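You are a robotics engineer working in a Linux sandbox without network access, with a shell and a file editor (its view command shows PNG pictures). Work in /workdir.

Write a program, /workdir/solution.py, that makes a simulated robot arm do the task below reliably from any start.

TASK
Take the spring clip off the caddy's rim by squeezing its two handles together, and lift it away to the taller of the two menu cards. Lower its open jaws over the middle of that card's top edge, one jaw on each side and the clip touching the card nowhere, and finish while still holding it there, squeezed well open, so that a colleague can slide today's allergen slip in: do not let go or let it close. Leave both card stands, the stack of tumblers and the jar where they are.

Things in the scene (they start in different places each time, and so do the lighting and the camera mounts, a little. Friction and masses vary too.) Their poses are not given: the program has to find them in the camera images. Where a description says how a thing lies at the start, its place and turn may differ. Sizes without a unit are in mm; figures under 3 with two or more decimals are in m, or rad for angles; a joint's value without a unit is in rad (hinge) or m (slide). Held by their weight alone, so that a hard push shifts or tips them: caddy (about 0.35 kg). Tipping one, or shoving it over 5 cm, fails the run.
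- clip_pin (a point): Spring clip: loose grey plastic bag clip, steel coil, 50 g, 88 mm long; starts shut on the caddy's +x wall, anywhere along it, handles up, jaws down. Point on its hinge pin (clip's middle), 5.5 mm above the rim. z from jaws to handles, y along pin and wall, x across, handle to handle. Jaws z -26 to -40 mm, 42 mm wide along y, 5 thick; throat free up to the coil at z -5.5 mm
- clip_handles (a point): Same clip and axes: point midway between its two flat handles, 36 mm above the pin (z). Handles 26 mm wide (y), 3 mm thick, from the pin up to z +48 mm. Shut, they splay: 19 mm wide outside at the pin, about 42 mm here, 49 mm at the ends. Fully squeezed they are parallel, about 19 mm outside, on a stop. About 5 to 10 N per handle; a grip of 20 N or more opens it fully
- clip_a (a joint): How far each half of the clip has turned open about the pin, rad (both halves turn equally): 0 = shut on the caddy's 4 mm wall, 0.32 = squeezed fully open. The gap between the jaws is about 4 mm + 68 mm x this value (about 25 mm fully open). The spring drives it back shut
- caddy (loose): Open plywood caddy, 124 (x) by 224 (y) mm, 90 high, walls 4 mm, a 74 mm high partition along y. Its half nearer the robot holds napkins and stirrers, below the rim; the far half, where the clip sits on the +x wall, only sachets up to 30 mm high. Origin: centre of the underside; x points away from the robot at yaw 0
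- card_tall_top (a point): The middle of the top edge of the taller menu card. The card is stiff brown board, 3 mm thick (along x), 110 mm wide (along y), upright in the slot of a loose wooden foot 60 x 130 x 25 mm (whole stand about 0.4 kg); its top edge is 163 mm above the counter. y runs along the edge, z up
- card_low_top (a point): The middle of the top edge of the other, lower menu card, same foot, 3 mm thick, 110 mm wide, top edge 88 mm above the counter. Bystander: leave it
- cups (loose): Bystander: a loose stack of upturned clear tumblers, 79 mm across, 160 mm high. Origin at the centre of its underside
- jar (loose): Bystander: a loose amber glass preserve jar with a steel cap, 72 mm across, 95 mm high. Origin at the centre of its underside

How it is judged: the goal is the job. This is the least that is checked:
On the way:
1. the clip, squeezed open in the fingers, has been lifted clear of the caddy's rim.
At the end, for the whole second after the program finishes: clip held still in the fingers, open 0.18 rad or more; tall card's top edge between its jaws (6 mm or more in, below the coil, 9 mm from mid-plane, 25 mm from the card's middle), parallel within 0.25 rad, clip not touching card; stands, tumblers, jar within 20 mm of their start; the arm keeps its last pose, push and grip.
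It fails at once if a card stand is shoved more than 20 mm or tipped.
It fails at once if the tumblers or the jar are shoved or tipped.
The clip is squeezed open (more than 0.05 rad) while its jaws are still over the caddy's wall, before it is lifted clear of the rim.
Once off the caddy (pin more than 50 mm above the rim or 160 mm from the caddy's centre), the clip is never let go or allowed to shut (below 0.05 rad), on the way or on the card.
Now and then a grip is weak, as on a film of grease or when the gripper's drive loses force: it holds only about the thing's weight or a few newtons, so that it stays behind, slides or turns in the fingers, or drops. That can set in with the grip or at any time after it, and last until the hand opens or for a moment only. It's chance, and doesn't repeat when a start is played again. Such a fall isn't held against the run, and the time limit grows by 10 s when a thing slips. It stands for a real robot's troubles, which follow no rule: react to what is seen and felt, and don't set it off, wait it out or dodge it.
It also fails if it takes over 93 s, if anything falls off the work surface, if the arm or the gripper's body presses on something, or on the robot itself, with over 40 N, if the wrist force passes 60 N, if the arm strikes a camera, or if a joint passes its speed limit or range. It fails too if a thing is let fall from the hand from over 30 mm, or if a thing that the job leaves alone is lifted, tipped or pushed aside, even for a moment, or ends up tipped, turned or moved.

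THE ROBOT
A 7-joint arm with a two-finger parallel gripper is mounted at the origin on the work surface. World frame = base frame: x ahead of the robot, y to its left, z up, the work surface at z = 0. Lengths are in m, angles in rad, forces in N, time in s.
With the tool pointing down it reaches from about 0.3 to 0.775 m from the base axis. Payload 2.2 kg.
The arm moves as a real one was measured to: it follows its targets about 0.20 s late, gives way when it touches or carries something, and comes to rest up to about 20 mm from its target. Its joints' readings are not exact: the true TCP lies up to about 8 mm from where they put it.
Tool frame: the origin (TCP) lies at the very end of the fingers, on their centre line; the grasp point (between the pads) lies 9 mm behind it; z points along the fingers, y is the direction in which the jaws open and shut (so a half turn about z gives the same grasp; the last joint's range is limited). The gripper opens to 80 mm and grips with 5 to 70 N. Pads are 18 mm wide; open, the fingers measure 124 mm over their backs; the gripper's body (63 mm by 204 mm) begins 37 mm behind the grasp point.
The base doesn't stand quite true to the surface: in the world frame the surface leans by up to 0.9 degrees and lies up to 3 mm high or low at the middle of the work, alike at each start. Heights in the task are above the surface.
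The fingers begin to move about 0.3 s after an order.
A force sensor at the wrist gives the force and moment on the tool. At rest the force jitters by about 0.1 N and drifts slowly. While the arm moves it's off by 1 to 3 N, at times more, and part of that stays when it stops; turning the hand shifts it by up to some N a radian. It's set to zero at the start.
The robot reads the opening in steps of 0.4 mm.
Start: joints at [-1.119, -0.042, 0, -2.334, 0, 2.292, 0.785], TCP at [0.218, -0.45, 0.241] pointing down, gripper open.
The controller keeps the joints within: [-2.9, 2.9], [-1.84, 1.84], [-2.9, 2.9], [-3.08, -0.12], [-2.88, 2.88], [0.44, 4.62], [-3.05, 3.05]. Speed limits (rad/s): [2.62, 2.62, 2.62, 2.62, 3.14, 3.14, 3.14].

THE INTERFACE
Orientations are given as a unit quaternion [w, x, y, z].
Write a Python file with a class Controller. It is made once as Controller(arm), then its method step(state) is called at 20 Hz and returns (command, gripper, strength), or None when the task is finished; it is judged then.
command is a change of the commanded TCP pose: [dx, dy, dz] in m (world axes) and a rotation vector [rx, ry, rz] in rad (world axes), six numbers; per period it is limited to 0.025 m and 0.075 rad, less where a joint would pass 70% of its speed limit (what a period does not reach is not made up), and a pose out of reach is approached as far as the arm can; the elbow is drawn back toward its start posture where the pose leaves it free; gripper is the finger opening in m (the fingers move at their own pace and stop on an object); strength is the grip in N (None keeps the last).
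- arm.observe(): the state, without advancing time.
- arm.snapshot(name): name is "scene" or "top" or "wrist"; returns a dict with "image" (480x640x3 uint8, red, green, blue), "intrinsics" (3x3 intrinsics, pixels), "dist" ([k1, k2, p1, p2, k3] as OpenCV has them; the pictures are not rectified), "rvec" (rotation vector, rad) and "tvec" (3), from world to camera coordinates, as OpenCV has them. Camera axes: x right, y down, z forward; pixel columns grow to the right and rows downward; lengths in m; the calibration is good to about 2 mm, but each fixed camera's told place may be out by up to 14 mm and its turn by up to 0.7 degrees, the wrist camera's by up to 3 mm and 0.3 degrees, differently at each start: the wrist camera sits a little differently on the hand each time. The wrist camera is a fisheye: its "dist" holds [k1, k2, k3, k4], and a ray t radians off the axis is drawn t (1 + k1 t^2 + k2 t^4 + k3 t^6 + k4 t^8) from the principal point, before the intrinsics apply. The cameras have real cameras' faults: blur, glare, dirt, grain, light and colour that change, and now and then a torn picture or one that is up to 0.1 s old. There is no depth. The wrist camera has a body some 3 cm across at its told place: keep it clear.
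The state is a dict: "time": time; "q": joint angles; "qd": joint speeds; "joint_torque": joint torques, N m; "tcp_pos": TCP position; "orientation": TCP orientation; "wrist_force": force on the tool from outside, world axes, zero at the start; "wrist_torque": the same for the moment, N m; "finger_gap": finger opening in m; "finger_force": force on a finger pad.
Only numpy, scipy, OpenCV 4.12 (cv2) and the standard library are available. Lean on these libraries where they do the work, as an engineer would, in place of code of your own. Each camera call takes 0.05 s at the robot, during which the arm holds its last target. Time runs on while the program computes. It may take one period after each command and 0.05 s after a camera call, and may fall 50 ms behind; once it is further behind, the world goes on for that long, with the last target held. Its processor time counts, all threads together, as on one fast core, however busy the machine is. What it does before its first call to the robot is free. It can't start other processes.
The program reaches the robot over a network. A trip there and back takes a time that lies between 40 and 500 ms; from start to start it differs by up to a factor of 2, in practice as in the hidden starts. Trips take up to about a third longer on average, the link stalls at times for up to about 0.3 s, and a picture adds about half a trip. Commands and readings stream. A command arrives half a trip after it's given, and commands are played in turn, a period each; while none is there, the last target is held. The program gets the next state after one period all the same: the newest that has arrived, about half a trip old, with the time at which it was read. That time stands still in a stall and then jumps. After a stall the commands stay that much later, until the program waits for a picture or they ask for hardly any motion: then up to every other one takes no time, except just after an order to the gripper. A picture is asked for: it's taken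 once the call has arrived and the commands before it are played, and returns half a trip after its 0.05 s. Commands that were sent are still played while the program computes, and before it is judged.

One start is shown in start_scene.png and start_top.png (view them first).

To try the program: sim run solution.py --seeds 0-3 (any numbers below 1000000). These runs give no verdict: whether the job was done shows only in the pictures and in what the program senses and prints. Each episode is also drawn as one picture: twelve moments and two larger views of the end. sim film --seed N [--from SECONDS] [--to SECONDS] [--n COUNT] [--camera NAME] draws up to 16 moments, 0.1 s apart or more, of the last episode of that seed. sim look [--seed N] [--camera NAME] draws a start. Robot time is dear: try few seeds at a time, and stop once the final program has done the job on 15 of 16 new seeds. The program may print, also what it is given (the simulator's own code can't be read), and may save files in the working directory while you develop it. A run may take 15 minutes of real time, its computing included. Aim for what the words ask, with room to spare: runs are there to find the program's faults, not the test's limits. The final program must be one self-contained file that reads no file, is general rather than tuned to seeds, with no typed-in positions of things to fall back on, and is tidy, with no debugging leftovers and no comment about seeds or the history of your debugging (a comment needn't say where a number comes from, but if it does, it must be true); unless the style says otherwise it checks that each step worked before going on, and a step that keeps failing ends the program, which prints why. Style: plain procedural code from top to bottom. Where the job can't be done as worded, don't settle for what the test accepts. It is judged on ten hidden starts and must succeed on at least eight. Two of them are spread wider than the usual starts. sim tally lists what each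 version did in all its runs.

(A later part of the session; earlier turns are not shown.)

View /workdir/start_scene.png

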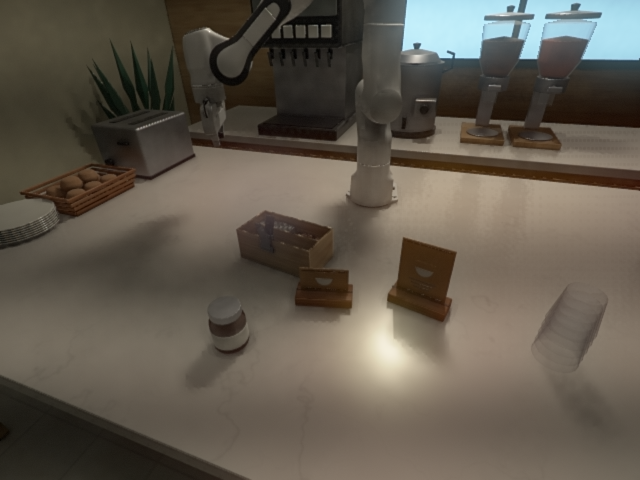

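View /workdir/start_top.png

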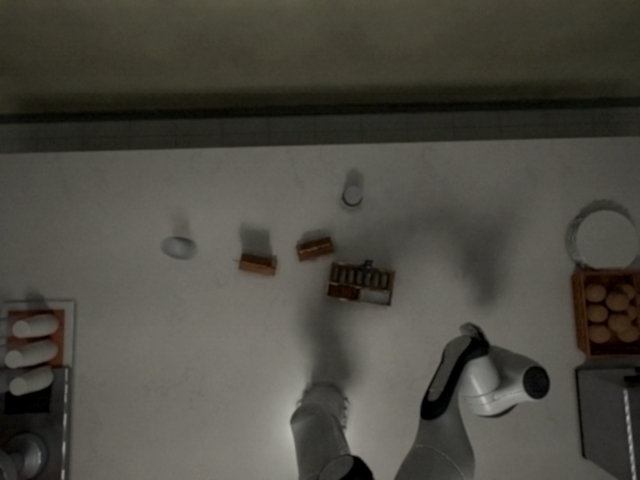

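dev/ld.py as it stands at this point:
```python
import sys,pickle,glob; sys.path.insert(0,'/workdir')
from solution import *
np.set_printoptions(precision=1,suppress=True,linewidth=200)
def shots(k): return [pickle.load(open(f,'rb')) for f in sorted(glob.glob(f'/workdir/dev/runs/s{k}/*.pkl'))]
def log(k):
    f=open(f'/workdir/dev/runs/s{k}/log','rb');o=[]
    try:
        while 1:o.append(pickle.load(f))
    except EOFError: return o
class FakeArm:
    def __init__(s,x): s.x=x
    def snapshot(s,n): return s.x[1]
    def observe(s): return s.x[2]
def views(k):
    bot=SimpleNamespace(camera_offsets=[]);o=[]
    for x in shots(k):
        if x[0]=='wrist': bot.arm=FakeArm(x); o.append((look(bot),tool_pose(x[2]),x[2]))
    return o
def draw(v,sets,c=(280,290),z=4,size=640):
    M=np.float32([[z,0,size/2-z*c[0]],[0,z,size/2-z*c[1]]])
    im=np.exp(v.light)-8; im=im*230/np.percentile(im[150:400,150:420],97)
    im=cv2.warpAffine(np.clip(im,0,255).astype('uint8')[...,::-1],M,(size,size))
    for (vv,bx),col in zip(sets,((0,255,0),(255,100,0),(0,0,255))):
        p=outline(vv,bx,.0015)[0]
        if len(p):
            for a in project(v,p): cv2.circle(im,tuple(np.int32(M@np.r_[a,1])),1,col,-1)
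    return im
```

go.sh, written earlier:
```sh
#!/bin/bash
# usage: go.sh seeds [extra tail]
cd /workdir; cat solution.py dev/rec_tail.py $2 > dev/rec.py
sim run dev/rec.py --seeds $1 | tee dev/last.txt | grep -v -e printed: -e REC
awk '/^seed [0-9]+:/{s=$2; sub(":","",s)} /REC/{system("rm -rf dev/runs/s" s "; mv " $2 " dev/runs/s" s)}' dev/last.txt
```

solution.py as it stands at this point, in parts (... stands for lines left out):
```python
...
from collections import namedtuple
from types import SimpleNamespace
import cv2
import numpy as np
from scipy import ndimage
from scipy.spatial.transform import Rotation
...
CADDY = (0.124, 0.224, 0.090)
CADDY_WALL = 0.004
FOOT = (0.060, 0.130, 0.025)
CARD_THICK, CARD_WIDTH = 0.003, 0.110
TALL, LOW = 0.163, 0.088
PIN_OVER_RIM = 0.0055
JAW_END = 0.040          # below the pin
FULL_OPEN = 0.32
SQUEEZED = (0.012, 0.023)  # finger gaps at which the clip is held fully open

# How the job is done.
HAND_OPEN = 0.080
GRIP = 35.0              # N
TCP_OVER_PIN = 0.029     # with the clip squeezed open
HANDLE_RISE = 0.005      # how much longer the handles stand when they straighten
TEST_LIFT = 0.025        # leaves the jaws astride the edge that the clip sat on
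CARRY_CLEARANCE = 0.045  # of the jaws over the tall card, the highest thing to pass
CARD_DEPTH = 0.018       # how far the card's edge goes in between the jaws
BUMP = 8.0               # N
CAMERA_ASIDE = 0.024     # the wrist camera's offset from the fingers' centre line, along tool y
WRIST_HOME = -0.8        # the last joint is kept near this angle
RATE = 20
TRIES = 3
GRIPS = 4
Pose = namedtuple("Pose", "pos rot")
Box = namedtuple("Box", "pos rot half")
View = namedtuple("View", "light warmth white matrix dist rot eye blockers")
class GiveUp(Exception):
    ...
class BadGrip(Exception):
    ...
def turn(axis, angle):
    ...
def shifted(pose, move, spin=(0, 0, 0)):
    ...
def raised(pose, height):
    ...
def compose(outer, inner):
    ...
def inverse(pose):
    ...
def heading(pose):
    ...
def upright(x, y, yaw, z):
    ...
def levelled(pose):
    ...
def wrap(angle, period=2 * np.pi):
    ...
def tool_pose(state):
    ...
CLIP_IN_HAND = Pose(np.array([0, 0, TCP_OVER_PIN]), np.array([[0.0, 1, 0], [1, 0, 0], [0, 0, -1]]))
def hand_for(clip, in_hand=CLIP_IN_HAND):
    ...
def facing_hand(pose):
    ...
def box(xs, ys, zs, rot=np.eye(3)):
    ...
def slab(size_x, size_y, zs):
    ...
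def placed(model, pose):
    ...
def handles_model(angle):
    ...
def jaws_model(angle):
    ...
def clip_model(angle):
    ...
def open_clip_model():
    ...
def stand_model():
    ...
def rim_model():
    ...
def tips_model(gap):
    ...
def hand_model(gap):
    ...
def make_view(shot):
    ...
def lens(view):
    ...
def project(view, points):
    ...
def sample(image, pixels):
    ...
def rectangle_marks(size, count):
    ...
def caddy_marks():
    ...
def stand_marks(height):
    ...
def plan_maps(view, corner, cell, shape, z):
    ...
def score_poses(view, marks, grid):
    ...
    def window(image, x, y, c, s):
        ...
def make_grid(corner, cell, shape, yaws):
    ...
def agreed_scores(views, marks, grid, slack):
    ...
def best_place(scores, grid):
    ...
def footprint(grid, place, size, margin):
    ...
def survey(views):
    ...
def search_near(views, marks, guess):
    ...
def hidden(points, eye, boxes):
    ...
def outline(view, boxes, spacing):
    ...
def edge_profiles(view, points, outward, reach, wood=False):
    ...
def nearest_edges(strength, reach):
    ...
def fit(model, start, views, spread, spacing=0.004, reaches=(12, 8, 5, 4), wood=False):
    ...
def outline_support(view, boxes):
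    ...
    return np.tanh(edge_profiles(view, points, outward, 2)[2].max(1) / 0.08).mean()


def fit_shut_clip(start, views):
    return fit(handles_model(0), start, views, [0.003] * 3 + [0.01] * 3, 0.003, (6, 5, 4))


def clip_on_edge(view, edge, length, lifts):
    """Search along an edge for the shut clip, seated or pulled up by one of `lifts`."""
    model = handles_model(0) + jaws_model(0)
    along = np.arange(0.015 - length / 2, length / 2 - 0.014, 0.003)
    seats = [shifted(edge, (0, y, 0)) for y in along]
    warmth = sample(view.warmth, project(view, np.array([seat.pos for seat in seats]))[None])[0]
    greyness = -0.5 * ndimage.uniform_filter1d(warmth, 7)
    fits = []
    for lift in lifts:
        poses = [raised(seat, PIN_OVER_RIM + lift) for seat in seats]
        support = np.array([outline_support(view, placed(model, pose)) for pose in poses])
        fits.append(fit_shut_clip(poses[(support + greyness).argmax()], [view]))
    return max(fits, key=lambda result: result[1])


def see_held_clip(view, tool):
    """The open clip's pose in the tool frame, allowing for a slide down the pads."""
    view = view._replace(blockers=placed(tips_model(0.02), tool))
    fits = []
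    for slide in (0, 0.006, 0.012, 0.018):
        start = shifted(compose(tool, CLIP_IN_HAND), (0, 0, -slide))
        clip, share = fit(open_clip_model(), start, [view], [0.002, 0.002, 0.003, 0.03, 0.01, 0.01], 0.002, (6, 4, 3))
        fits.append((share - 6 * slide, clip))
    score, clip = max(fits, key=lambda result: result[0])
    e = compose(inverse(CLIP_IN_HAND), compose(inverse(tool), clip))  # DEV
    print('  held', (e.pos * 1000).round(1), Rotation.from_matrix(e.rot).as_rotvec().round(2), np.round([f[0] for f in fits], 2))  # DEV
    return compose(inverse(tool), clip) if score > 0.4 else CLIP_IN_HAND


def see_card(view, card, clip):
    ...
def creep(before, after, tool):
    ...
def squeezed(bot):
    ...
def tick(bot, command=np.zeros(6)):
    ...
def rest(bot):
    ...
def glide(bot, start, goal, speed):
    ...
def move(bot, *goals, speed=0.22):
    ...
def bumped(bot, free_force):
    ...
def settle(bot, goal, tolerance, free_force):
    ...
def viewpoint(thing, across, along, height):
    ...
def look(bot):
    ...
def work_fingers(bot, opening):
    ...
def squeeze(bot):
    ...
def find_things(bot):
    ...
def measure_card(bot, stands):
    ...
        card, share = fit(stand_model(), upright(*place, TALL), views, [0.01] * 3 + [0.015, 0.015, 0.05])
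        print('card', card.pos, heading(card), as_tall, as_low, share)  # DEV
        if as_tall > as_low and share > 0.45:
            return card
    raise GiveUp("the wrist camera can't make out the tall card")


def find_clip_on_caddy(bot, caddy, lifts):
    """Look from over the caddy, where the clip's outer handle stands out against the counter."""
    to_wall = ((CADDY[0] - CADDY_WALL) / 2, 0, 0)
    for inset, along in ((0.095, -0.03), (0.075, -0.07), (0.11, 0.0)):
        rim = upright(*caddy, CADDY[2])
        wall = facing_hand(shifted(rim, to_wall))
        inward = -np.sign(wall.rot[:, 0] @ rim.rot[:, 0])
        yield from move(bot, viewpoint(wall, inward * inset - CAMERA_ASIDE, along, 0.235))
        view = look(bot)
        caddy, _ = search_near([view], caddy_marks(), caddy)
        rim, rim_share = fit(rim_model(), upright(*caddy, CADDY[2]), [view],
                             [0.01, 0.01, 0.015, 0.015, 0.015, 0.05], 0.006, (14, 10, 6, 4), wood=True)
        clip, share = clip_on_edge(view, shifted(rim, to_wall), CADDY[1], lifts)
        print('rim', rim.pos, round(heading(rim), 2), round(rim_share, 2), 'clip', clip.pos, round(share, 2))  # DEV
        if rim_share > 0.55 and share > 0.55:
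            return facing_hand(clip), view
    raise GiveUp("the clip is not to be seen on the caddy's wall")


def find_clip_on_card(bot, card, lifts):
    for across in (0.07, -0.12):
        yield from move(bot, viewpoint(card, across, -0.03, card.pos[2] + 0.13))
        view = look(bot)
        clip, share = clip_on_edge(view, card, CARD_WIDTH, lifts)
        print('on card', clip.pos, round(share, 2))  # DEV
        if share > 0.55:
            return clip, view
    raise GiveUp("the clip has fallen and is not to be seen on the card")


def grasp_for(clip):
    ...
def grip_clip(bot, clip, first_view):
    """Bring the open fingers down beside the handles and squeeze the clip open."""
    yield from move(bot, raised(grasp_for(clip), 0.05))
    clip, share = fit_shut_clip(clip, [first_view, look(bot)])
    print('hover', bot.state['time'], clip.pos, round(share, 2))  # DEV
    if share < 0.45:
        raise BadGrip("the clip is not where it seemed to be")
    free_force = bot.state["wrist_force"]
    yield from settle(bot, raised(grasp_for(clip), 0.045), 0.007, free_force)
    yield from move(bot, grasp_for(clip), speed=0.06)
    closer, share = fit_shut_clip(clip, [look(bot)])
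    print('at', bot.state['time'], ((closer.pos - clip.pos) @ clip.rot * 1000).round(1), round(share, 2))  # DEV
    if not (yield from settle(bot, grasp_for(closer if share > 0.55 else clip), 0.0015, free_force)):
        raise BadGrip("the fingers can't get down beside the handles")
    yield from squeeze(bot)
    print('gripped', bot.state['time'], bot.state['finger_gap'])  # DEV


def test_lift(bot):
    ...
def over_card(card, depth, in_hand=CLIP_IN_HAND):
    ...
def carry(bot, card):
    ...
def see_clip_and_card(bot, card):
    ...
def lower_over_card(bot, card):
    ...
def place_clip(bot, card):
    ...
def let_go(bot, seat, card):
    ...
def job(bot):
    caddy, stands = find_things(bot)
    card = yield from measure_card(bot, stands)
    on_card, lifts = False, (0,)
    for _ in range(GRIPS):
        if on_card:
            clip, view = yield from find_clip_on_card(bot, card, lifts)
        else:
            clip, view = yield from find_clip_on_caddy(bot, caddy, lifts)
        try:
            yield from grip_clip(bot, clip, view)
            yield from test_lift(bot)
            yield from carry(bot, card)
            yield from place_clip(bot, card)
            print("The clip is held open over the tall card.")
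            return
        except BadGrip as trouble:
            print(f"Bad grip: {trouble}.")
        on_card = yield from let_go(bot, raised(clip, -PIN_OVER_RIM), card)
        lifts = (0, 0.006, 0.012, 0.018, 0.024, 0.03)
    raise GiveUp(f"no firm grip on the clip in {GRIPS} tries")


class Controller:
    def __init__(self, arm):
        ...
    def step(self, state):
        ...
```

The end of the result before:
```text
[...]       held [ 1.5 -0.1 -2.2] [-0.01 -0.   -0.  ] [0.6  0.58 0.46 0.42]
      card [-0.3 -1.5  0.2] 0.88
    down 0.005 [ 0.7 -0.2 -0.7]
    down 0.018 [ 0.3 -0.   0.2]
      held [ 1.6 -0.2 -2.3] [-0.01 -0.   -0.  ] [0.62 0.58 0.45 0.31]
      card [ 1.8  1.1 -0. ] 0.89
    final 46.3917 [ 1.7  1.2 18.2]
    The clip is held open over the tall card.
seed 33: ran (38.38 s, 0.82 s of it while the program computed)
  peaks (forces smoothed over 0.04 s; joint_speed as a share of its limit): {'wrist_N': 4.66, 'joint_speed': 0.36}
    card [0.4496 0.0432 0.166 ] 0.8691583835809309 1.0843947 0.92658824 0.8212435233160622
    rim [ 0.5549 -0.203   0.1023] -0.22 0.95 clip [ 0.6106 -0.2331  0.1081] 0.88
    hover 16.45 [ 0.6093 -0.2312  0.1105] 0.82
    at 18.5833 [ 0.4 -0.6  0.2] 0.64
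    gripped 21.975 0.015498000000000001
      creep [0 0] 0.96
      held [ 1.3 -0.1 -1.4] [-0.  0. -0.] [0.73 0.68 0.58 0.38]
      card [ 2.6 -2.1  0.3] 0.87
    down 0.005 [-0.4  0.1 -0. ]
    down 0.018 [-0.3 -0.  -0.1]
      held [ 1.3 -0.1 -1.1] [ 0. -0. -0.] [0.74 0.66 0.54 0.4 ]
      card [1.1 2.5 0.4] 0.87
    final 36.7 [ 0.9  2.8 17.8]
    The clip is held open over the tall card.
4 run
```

```bash
cd /workdir; cat > dev/fault.py <<'E'

_C2=Controller
class Controller(_C2):
    def __init__(s,arm):
        super().__init__(arm); s.done=set(); s.active=None; s.n=0
        obs=s.bot.arm.observe
        s.bot.arm.observe=lambda: s.fake(obs())
    def fake(s,st): return dict(st,finger_gap=0.0155) if s.active=='stay' else st
    def step(s,st):
        r=super().step(s.fake(st))
        if r is None: return r
        g=s.job; names=[]
        while g is not None: names.append(g.gi_code.co_name); loc=g.gi_frame.f_locals; g=g.gi_yieldfrom
        cmd,op,f=r
        if op>0.07: s.active=None
        def start(k):
            if k in FAULTS and k not in s.done and s.active is None: s.done.add(k); s.active=k; s.n=0; print('FAULT',k,st['time'])
        if 'squeeze' in names: start('weak')
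        if 'test_lift' in names: start('stay')
        if 'carry' in names and st['tcp_pos'][2]>.26: start('blip'); start('air')
        if 'lower_over_card' in names and st['tcp_pos'][2]<.222: start('card')
        s.n+=1
        if s.active=='blip' and s.n>14: s.active=None
        if s.active in('weak','blip','card','air'): f=5.0
        if s.active=='stay': op=0.06
        if s.active and s.n%10==0: print('   gap',round(st['finger_gap'],4),st['finger_force'])
        return cmd,op,f
E
(echo "FAULTS=('weak','stay','blip')"; cat dev/fault.py) > dev/f1.py; (echo "FAULTS=('card',)"; cat dev/fault.py) > dev/f2.py
dev/go.sh 34 dev/f1.py;  dev/go.sh 35 dev/f2.py
```

```text
seed 34: ran (90.97 s, 2.87 s of it while the program computed)
  peaks (forces smoothed over 0.04 s; joint_speed as a share of its limit): {'wrist_N': 8.48, 'joint_speed': 0.37}
    card [0.5572 0.2023 0.1684] -0.5439288428128706 1.0308572 0.8857524 0.6883116883116883
    rim [ 0.4711 -0.2683  0.1   ] 0.21 0.96 clip [ 0.5229 -0.2192  0.1048] 0.7
    hover 21.3583 [ 0.5244 -0.219   0.1055] 0.73
    at 25.125 [-0.5  1.  -0.8] 0.86
    FAULT weak 27.15
       gap 0.0801 0.0
       gap 0.0768 0.0
       gap 0.0443 4.530368567739789
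    Bad grip: the fingers stand 44 mm apart.
    rim [ 0.471  -0.2682  0.1001] 0.22 0.96 clip [ 0.5203 -0.2182  0.1223] 0.59
    hover 38.6 [ 0.5207 -0.2185  0.1211] 0.49
    at 42.35 [-1.1  0.6 -0.6] 0.71
    gripped 47.3 0.01476
    FAULT stay 47.3
       gap 0.0148 34.562707276145375
       gap 0.0218 7.048423916712636
       gap 0.0598 0.0
      creep [  5 -15] 0.26
       gap 0.0601 0.0
       gap 0.0601 0.0
    Bad grip: the clip slides in the fingers.
    rim [ 0.4713 -0.2681  0.1001] 0.22 0.96 clip [ 0.5202 -0.2195  0.1279] 0.72
    hover 61.2833 [ 0.5211 -0.2196  0.1266] 0.56
    at 65.1083 [ 0.1 -0.4  0. ] 0.7
    gripped 70.1583 0.015498000000000001
      creep [0 0] 0.95
    FAULT blip 74.8417
       gap 0.0155 33.93601574675813
      held [ 1.2  0.2 -5.8] [ 0. -0. -0.] [0.5  0.66 0.57 0.49]
      card [ 1.  -0.2  0.2] 0.94
    down 0.005 [-1.  -1.1 -1. ]
    down 0.018 [-0.8 -0.7 -0.2]
      held [ 1.2  0.3 -5.9] [ 0.01 -0.   -0.  ] [0.46 0.64 0.56 0.43]
      card [-1.9  0.2  0.4] 0.8
    final 89.075 [-1.5  0.6 18.3]
    The clip is held open over the tall card.
seed 34 drawn, picture: /workdir/pics/film_31_34.png
1 run
seed 35: ran (77.53 s, 1.1 s of it while the program computed)
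  peaks (forces smoothed over 0.04 s; joint_speed as a share of its limit): {'wrist_N': 6.49, 'joint_speed': 0.4}
    card [0.5499 0.174  0.166 ] 0.6190281934014374 1.0524148 0.89828724 0.7766233766233767
    rim [ 0.5094 -0.3803  0.0981] 0.54 0.94 clip [ 0.5934 -0.3998  0.1048] 0.8
    hover 21.4667 [ 0.5934 -0.3997  0.105 ] 0.81
    at 23.975 [ 0.9  0.5 -0.4] 0.83
    gripped 27.9417 0.015867000000000003
      creep [0 0] 0.97
      held [-0.6 -0.6 -0.4] [ 0.03  0.01 -0.  ] [0.71 0.59 0.42 0.39]
      card [ 0.7 -1.2 -0.1] 0.86
    down 0.005 [-0.1  0.3  0.9]
    FAULT card 45.7417
    down 0.018 [-0.7  2.  -0.8]
       gap 0.0159 34.85509514808655
       gap 0.0432 4.773357133381069
       gap 0.0435 4.725283593870699
       gap 0.0435 4.725851062685251
    Bad grip: the fingers stand 44 mm apart.
    on card [0.5501 0.1737 0.1958] 0.85
    hover 56.4167 [0.5501 0.1749 0.1961] 0.8
    at 59.0083 [-0.4  1.5 -0.9] 0.75
    gripped 63.8917 0.015867000000000003
      creep [0 0] 0.92
      held [ 0.2 -1.3 -0.1] [ 0.01  0.   -0.  ] [0.75 0.68 0.43 0.4 ]
      card [ 1.  -1.6 -0.1] 0.87
    down 0.005 [ 0.2  0.  -0.4]
    down 0.018 [-0.1 -0.   0. ]
      held [ 0.2 -1.2  0.1] [ 0.01  0.   -0.  ] [0.74 0.66 0.41 0.4 ]
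      card [ 0.   1.5 -0.5] 0.8
    final 75.725 [-0.2  1.6 17.2]
    The clip is held open over the tall card.
seed 35 drawn, picture: /workdir/pics/film_32_35.png
1 run
```

```bash
cd /workdir/dev; cat > a12.py <<'E'
from ld import *
V=views(34);o=[]
for i,p in ((2,(.5229,-.2192,.1048)),(3,(.5244,-.219,.1055)),(4,(.5244,-.219,.1055)),(5,(.5203,-.2182,.1223)),(6,(.5207,-.2185,.1211)),(7,(.5207,-.2185,.1211)),(8,(.5207,-.2185,.1211)),(9,(.5207,-.2185,.1211)),(10,(.5202,-.2195,.1279)),(11,(.5211,-.2196,.1266)),(12,(.5211,-.2196,.1266)),(13,(.5211,-.2196,.1266))):
    v,t,s=V[i];c=upright(*p[:2],.22,p[2]);print(i,s['time'],t.pos*1e3)
    o.append(draw(v,[(v,placed(handles_model(0),c))],project(v,c.pos[None]+[0,0,.015])[0],2.8,480))
cv2.imwrite('../t.png',np.vstack([np.hstack(o[i:i+4]) for i in(0,4,8)]))
E
python3 a12.py
```

View /workdir/t.png

```text
2 18.3583 [ 416.6 -311.3  234.2]
3 21.3583 [ 515.3 -214.8  181.6]
4 25.125 [ 524.1 -219.5  130.1]
5 34.8583 [ 413.6 -314.5  234.1]
6 38.6 [ 509.6 -214.2  199.5]
7 42.35 [ 525.1 -220.1  145.2]
8 48.1417 [ 520.  -218.6  149.5]
9 50.5667 [ 521.4 -219.   169.7]
10 57.7417 [ 414.6 -315.   233.5]
11 61.2833 [ 509.1 -214.8  205.5]
12 65.1083 [ 525.9 -221.3  151. ]
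13 71.05 [ 520.8 -219.8  150.2]
```

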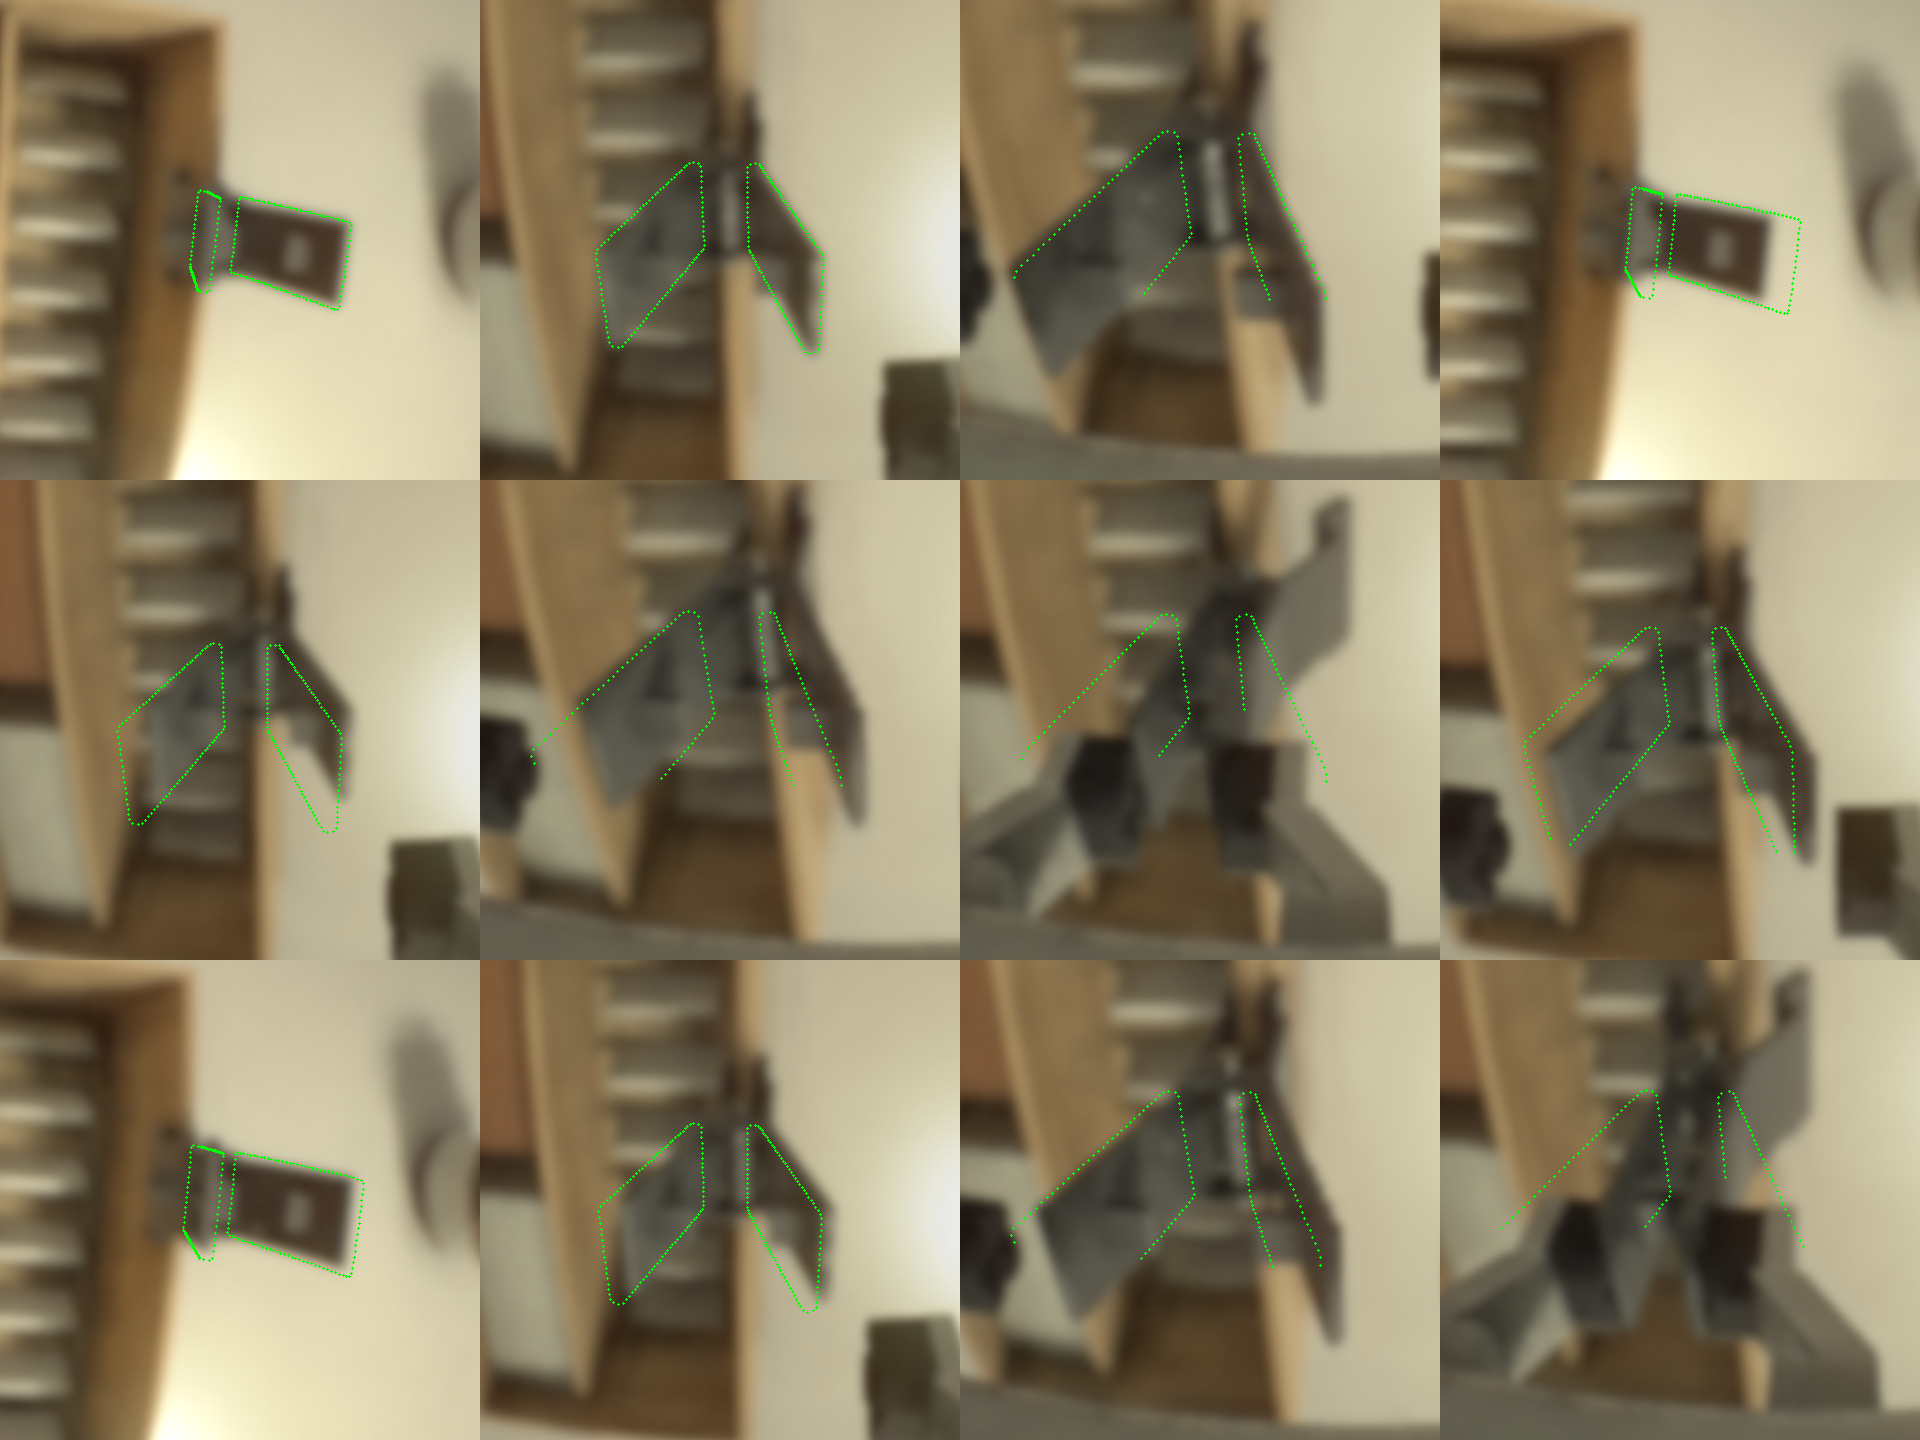

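```bash
cd /workdir/dev; cat > a13.py <<'E'
from ld import *
import re
np.set_printoptions(precision=2,suppress=True,linewidth=220)
def contrast(view, clip):
    """darkness step across the far handle's end"""
    side = -np.sign((view.eye - clip.pos) @ clip.rot[:, 0])
    h = placed(handles_model(0), clip)[int(side > 0)]
    ys=np.linspace(-.009,.009,7)
    def light(d): 
        return sample(view.light, project(view, h.pos + np.array([(0, y, h.half[2] + d) for y in ys]) @ h.rot.T)[None])[0].mean()
    return light(.005)-light(-.003)
def caddy_of(k):
    S=shots(k); return survey([make_view(S[0][1]),make_view(S[1][1])])[0]
for k,idx in [(k,2) for k in (1,7,20,21,22,23,24,25,26,27,30,31,32,33,34,35)]+[(34,5),(34,10)]:
    V=views(k);v=V[idx][0];c,_=search_near([v],caddy_marks(),caddy_of(k))
    rim,q=fit(rim_model(),upright(*c,.09),[v],[0.01, 0.01, 0.015, 0.015, 0.015, 0.05], 0.006, (14, 10, 6, 4), wood=True)
    edge=shifted(rim,(.06,0,0))
    p,q=clip_on_edge(v,edge,.224,(0,)); y=(p.pos-edge.pos)@edge.rot[:,1]
    L=np.arange(-.009,.031,.003)
    P=[raised(shifted(edge,(0,y,0)),.0055+l) for l in L]
    print(k,idx,np.array([contrast(v,p) for p in P]),round(q,2))
E
python3 a13.py
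```

```text
1 2 [ 0.16  0.29  0.44  0.53  0.49  0.35  0.17  0.06  0.01 -0.   -0.   -0.   -0.   -0.  ] 0.75
7 2 [ 0.14  0.43  0.7   0.81  0.66  0.35  0.11  0.02  0.   -0.   -0.   -0.01 -0.01 -0.01] 0.75
20 2 [ 0.11  0.23  0.4   0.53  0.53  0.4   0.21  0.07  0.01 -0.01 -0.02 -0.02 -0.02 -0.01] 0.74
21 2 [ 0.46  0.77  0.94  0.87  0.58  0.26  0.07  0.01  0.    0.   -0.   -0.   -0.   -0.01] 0.78
22 2 [0.36 0.63 0.81 0.77 0.53 0.24 0.06 0.01 0.   0.   0.   0.   0.   0.  ] 0.66
23 2 [ 0.16  0.43  0.65  0.7   0.57  0.29  0.12  0.06  0.03  0.01 -0.   -0.01 -0.01 -0.01] 0.47
24 2 [ 0.14  0.38  0.62  0.73  0.64  0.38  0.14  0.03  0.   -0.   -0.   -0.   -0.   -0.  ] 0.66
25 2 [-0.01  0.35  0.69  0.85  0.75  0.47  0.19  0.03 -0.02 -0.02 -0.02 -0.02 -0.02 -0.02] 0.71
26 2 [ 0.09  0.17  0.28  0.35  0.33  0.23  0.11  0.03  0.   -0.   -0.   -0.01 -0.01 -0.02] 0.91
27 2 [ 0.33  0.61  0.79  0.77  0.54  0.25  0.07  0.02  0.01  0.01  0.01  0.    0.   -0.  ] 0.71
30 2 [ 0.34  0.68  0.9   0.88  0.61  0.27  0.07  0.   -0.01 -0.01 -0.01 -0.01 -0.01 -0.01] 0.62
31 2 [ 0.08  0.13  0.23  0.35  0.4   0.35  0.22  0.08  0.01 -0.02 -0.02 -0.02 -0.01 -0.01] 0.79
32 2 [ 0.15  0.34  0.53  0.59  0.47  0.24  0.07  0.   -0.01 -0.01 -0.01 -0.01 -0.02 -0.02] 0.82
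33 2 [ 0.06  0.18  0.39  0.55  0.56  0.4   0.19  0.06  0.01  0.   -0.   -0.01 -0.01 -0.01] 0.88
34 2 [ 0.4   0.78  1.01  0.99  0.69  0.32  0.09  0.02  0.    0.    0.   -0.   -0.   -0.01] 0.7
35 2 [ 0.05  0.07  0.15  0.24  0.3   0.27  0.17  0.07  0.01 -0.01 -0.02 -0.03 -0.04 -0.05] 0.8
34 5 [ 0.25  0.65  0.96  1.04  0.81  0.42  0.14  0.03  0.01  0.   -0.   -0.01 -0.01 -0.02] 0.57
34 10 [-0.22 -0.28 -0.23 -0.12  0.02  0.28  0.69  1.01  1.05  0.76  0.33  0.07 -0.   -0.02] 0.66
```

```bash
cd /workdir; python3 - <<'E'
s=open('solution.py').read()
def rep(a,b):
    global s
    assert s.count(a)==1,a
    s=s.replace(a,b)
a=s.index("def clip_on_edge"); b=s.index("def see_held_clip")
s=s[:a]+'''def end_contrast(view, clip):
    """How much lighter the picture is just beyond the far handle's end than just short of it."""
    handle = max(placed(handles_model(0), clip), key=lambda b: np.linalg.norm(b.pos - view.eye))
    spots = np.array([(0, y, handle.half[2] + beyond) for beyond in (0.005, -0.003) for y in np.linspace(-0.009, 0.009, 7)])
    light = sample(view.light, project(view, handle.pos + spots @ handle.rot.T).reshape(2, -1, 2))
    return light[0].mean() - light[1].mean()


def clip_on_edge(view, edge, length, max_lift):
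    """Search along an edge for the shut clip, seated or pulled up by as much as `max_lift`."""
    model = handles_model(0) + jaws_model(0)
    seats = [shifted(edge, (0, y, PIN_OVER_RIM)) for y in np.arange(0.015 - length / 2, length / 2 - 0.014, 0.003)]
    warmth = sample(view.warmth, project(view, np.array([seat.pos for seat in seats]))[None])[0]
    support = np.max([[outline_support(view, placed(model, raised(seat, lift))) for seat in seats]
                      for lift in np.arange(0, max_lift + 0.001, 0.01)], axis=0)
    seat = seats[np.argmax(support - 0.5 * ndimage.uniform_filter1d(warmth, 7))]
    heights = [raised(seat, lift) for lift in np.arange(-0.002, max_lift + 0.003, 0.002)]
    return fit_shut_clip(max(heights, key=lambda clip: end_contrast(view, clip)), [view])


'''+s[b:]
s=s.replace("caddy, lifts)","caddy, max_lift)").replace("card, lifts)","card, max_lift)").replace("CADDY[1], lifts)","CADDY[1], max_lift)").replace("CARD_WIDTH, lifts)","CARD_WIDTH, max_lift)")
rep("on_card, lifts = False, (0,)","on_card, max_lift = False, 0.0")
rep("        lifts = (0, 0.006, 0.012, 0.018, 0.024, 0.03)\n","        max_lift = 0.03  # a bad grip can leave the clip pulled up\n")
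rep("TCP_OVER_PIN = 0.029","TCP_OVER_PIN = 0.030")
rep("    if share < 0.45:\n        raise BadGrip","    if share < 0.55:\n        raise BadGrip")
rep("rim_share > 0.55 and share > 0.55","rim_share > 0.55 and share > 0.5")
rep("        if share > 0.55:\n            return clip, view","        if share > 0.5:\n            return clip, view")
rep("else clip), 0.0015, free_force","else clip), 0.002, free_force")
open('solution.py','w').write(s)
E
cd dev; cat > a14.py <<'E'
from ld import *
def caddy_of(k):
    S=shots(k); return survey([make_view(S[0][1]),make_view(S[1][1])])[0]
for k,idx in [(k,2) for k in (1,7,20,21,22,23,24,25,26,27,30,31,32,33,34,35)]+[(34,5),(34,10)]:
    V=views(k);v=V[idx][0];c,_=search_near([v],caddy_marks(),caddy_of(k))
    rim,q=fit(rim_model(),upright(*c,.09),[v],[0.01, 0.01, 0.015, 0.015, 0.015, 0.05], 0.006, (14, 10, 6, 4), wood=True)
    edge=shifted(rim,(.06,0,0));o=[]
    for ml in (0,.03):
        p,q=clip_on_edge(v,edge,.224,ml); p2,q2=fit_shut_clip(p,[v,V[idx+1+(k==23)][0]]); o+=[(p.pos-edge.pos)@edge.rot*1e3,round(q,2),(p2.pos-p.pos)*1e3,round(q2,2),'|']
    print(k,idx,*o)
print([round(s['finger_gap']*1e3) for s,r in log(34) if 74.8<s['time']<79])
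E
python3 a14.py
```

```text
1 2 [ 1.4 -8.8  5.1] 0.75 [ 0.2  0.2 -0.3] 0.74 | [ 1.4 -8.8  5.1] 0.75 [ 0.2  0.2 -0.3] 0.74 |
7 2 [-0.5 45.3  6.2] 0.75 [-0.6  0.8  0.8] 0.81 | [-0.5 45.3  6.2] 0.75 [-0.6  0.8  0.8] 0.81 |
20 2 [  1.2 -49.5   7.6] 0.75 [-0.5  1.   1.1] 0.74 | [  1.2 -49.5   7.6] 0.75 [-0.5  1.   1.1] 0.74 |
21 2 [ 0.4 58.2  4.2] 0.78 [-1.   0.4  2.1] 0.77 | [ 0.4 58.2  4.2] 0.78 [-1.   0.4  2.1] 0.77 |
22 2 [ 1.  59.6  3.9] 0.64 [ 1.7 -0.3  0.3] 0.74 | [ 1.  59.6  3.9] 0.64 [ 1.7 -0.3  0.3] 0.74 |
23 2 [-0.4 48.   5.9] 0.48 [ 0.4 -3.3  0.3] 0.68 | [-0.4 48.   5.9] 0.48 [ 0.4 -3.3  0.3] 0.68 |
24 2 [0.7 8.9 5.8] 0.66 [-0.5  0.4  0.8] 0.71 | [0.7 8.9 5.8] 0.66 [-0.5  0.4  0.8] 0.71 |
25 2 [  1.  -36.5   6. ] 0.71 [0.  0.2 0.2] 0.73 | [  1.  -36.5   6. ] 0.71 [0.  0.2 0.2] 0.73 |
26 2 [0.3 6.6 5.5] 0.9 [ 1.9 -0.7 -2.9] 0.73 | [0.3 6.6 5.5] 0.9 [ 1.9 -0.7 -2.9] 0.73 |
27 2 [ 1.3 35.3  3.8] 0.69 [-0.3 -0.1  0.9] 0.74 | [ 1.3 35.3  3.8] 0.69 [-0.3 -0.1  0.9] 0.74 |
30 2 [ 1.2 45.5  4.2] 0.62 [ 1. -0. -0.] 0.72 | [ 1.2 45.5  4.2] 0.62 [ 1. -0. -0.] 0.72 |
31 2 [  0.4 -54.2   7.7] 0.78 [-0.4  0.6  0.5] 0.8 | [ -0.5 -52.9   9.8] 0.78 [ 0.4 -0.4 -0.9] 0.79 |
32 2 [-0.2 57.3  6.2] 0.82 [0.  0.2 0. ] 0.73 | [-0.2 57.3  6.2] 0.82 [0.  0.2 0. ] 0.73 |
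33 2 [  0.3 -16.6   7.1] 0.9 [-0.8  1.4  1.2] 0.81 | [  0.3 -16.6   7.1] 0.9 [-0.8  1.4  1.2] 0.81 |
34 2 [ 1.7 36.8  3.9] 0.7 [0.9 0.1 1.5] 0.76 | [ 1.7 36.8  3.9] 0.7 [0.9 0.1 1.5] 0.76 |
35 2 [  1.5 -59.5   7.5] 0.8 [ 0.6  0.1 -0.6] 0.8 | [  1.  -59.    8.6] 0.81 [ 1.1 -0.  -1.4] 0.79 |
34 5 [ 1.3 37.1  5.6] 0.58 [ 1.2 -0.1  0.7] 0.73 | [ 1.3 37.1  5.6] 0.58 [ 1.2 -0.1  0.7] 0.73 |
34 10 [-0.7 36.   7.1] 0.67 [-0.9 -0.2  1.9] 0.65 | [ 1.  36.3 20.2] 0.7 [ 0.8 -0.3 -0.1] 0.74 |
[15, 15, 15, 15, 15, 15, 15, 15, 15, 15, 15, 15, 15, 44, 44, 44, 44, 44, 44, 44, 44, 44, 44, 44, 44, 44, 35, 29, 19, 17, 17, 17, 15, 15, 15, 15, 15, 15, 15, 15, 15, 15, 15, 15, 15, 15, 15, 15, 15, 15, 15, 15, 15, 15, 15, 15, 15, 15, 15, 15, 15, 15, 15, 15, 15, 15, 15, 15, 15, 15, 15, 15, 15, 15, 15, 15, 15, 15, 15, 15, 15, 15, 15, 15]
```

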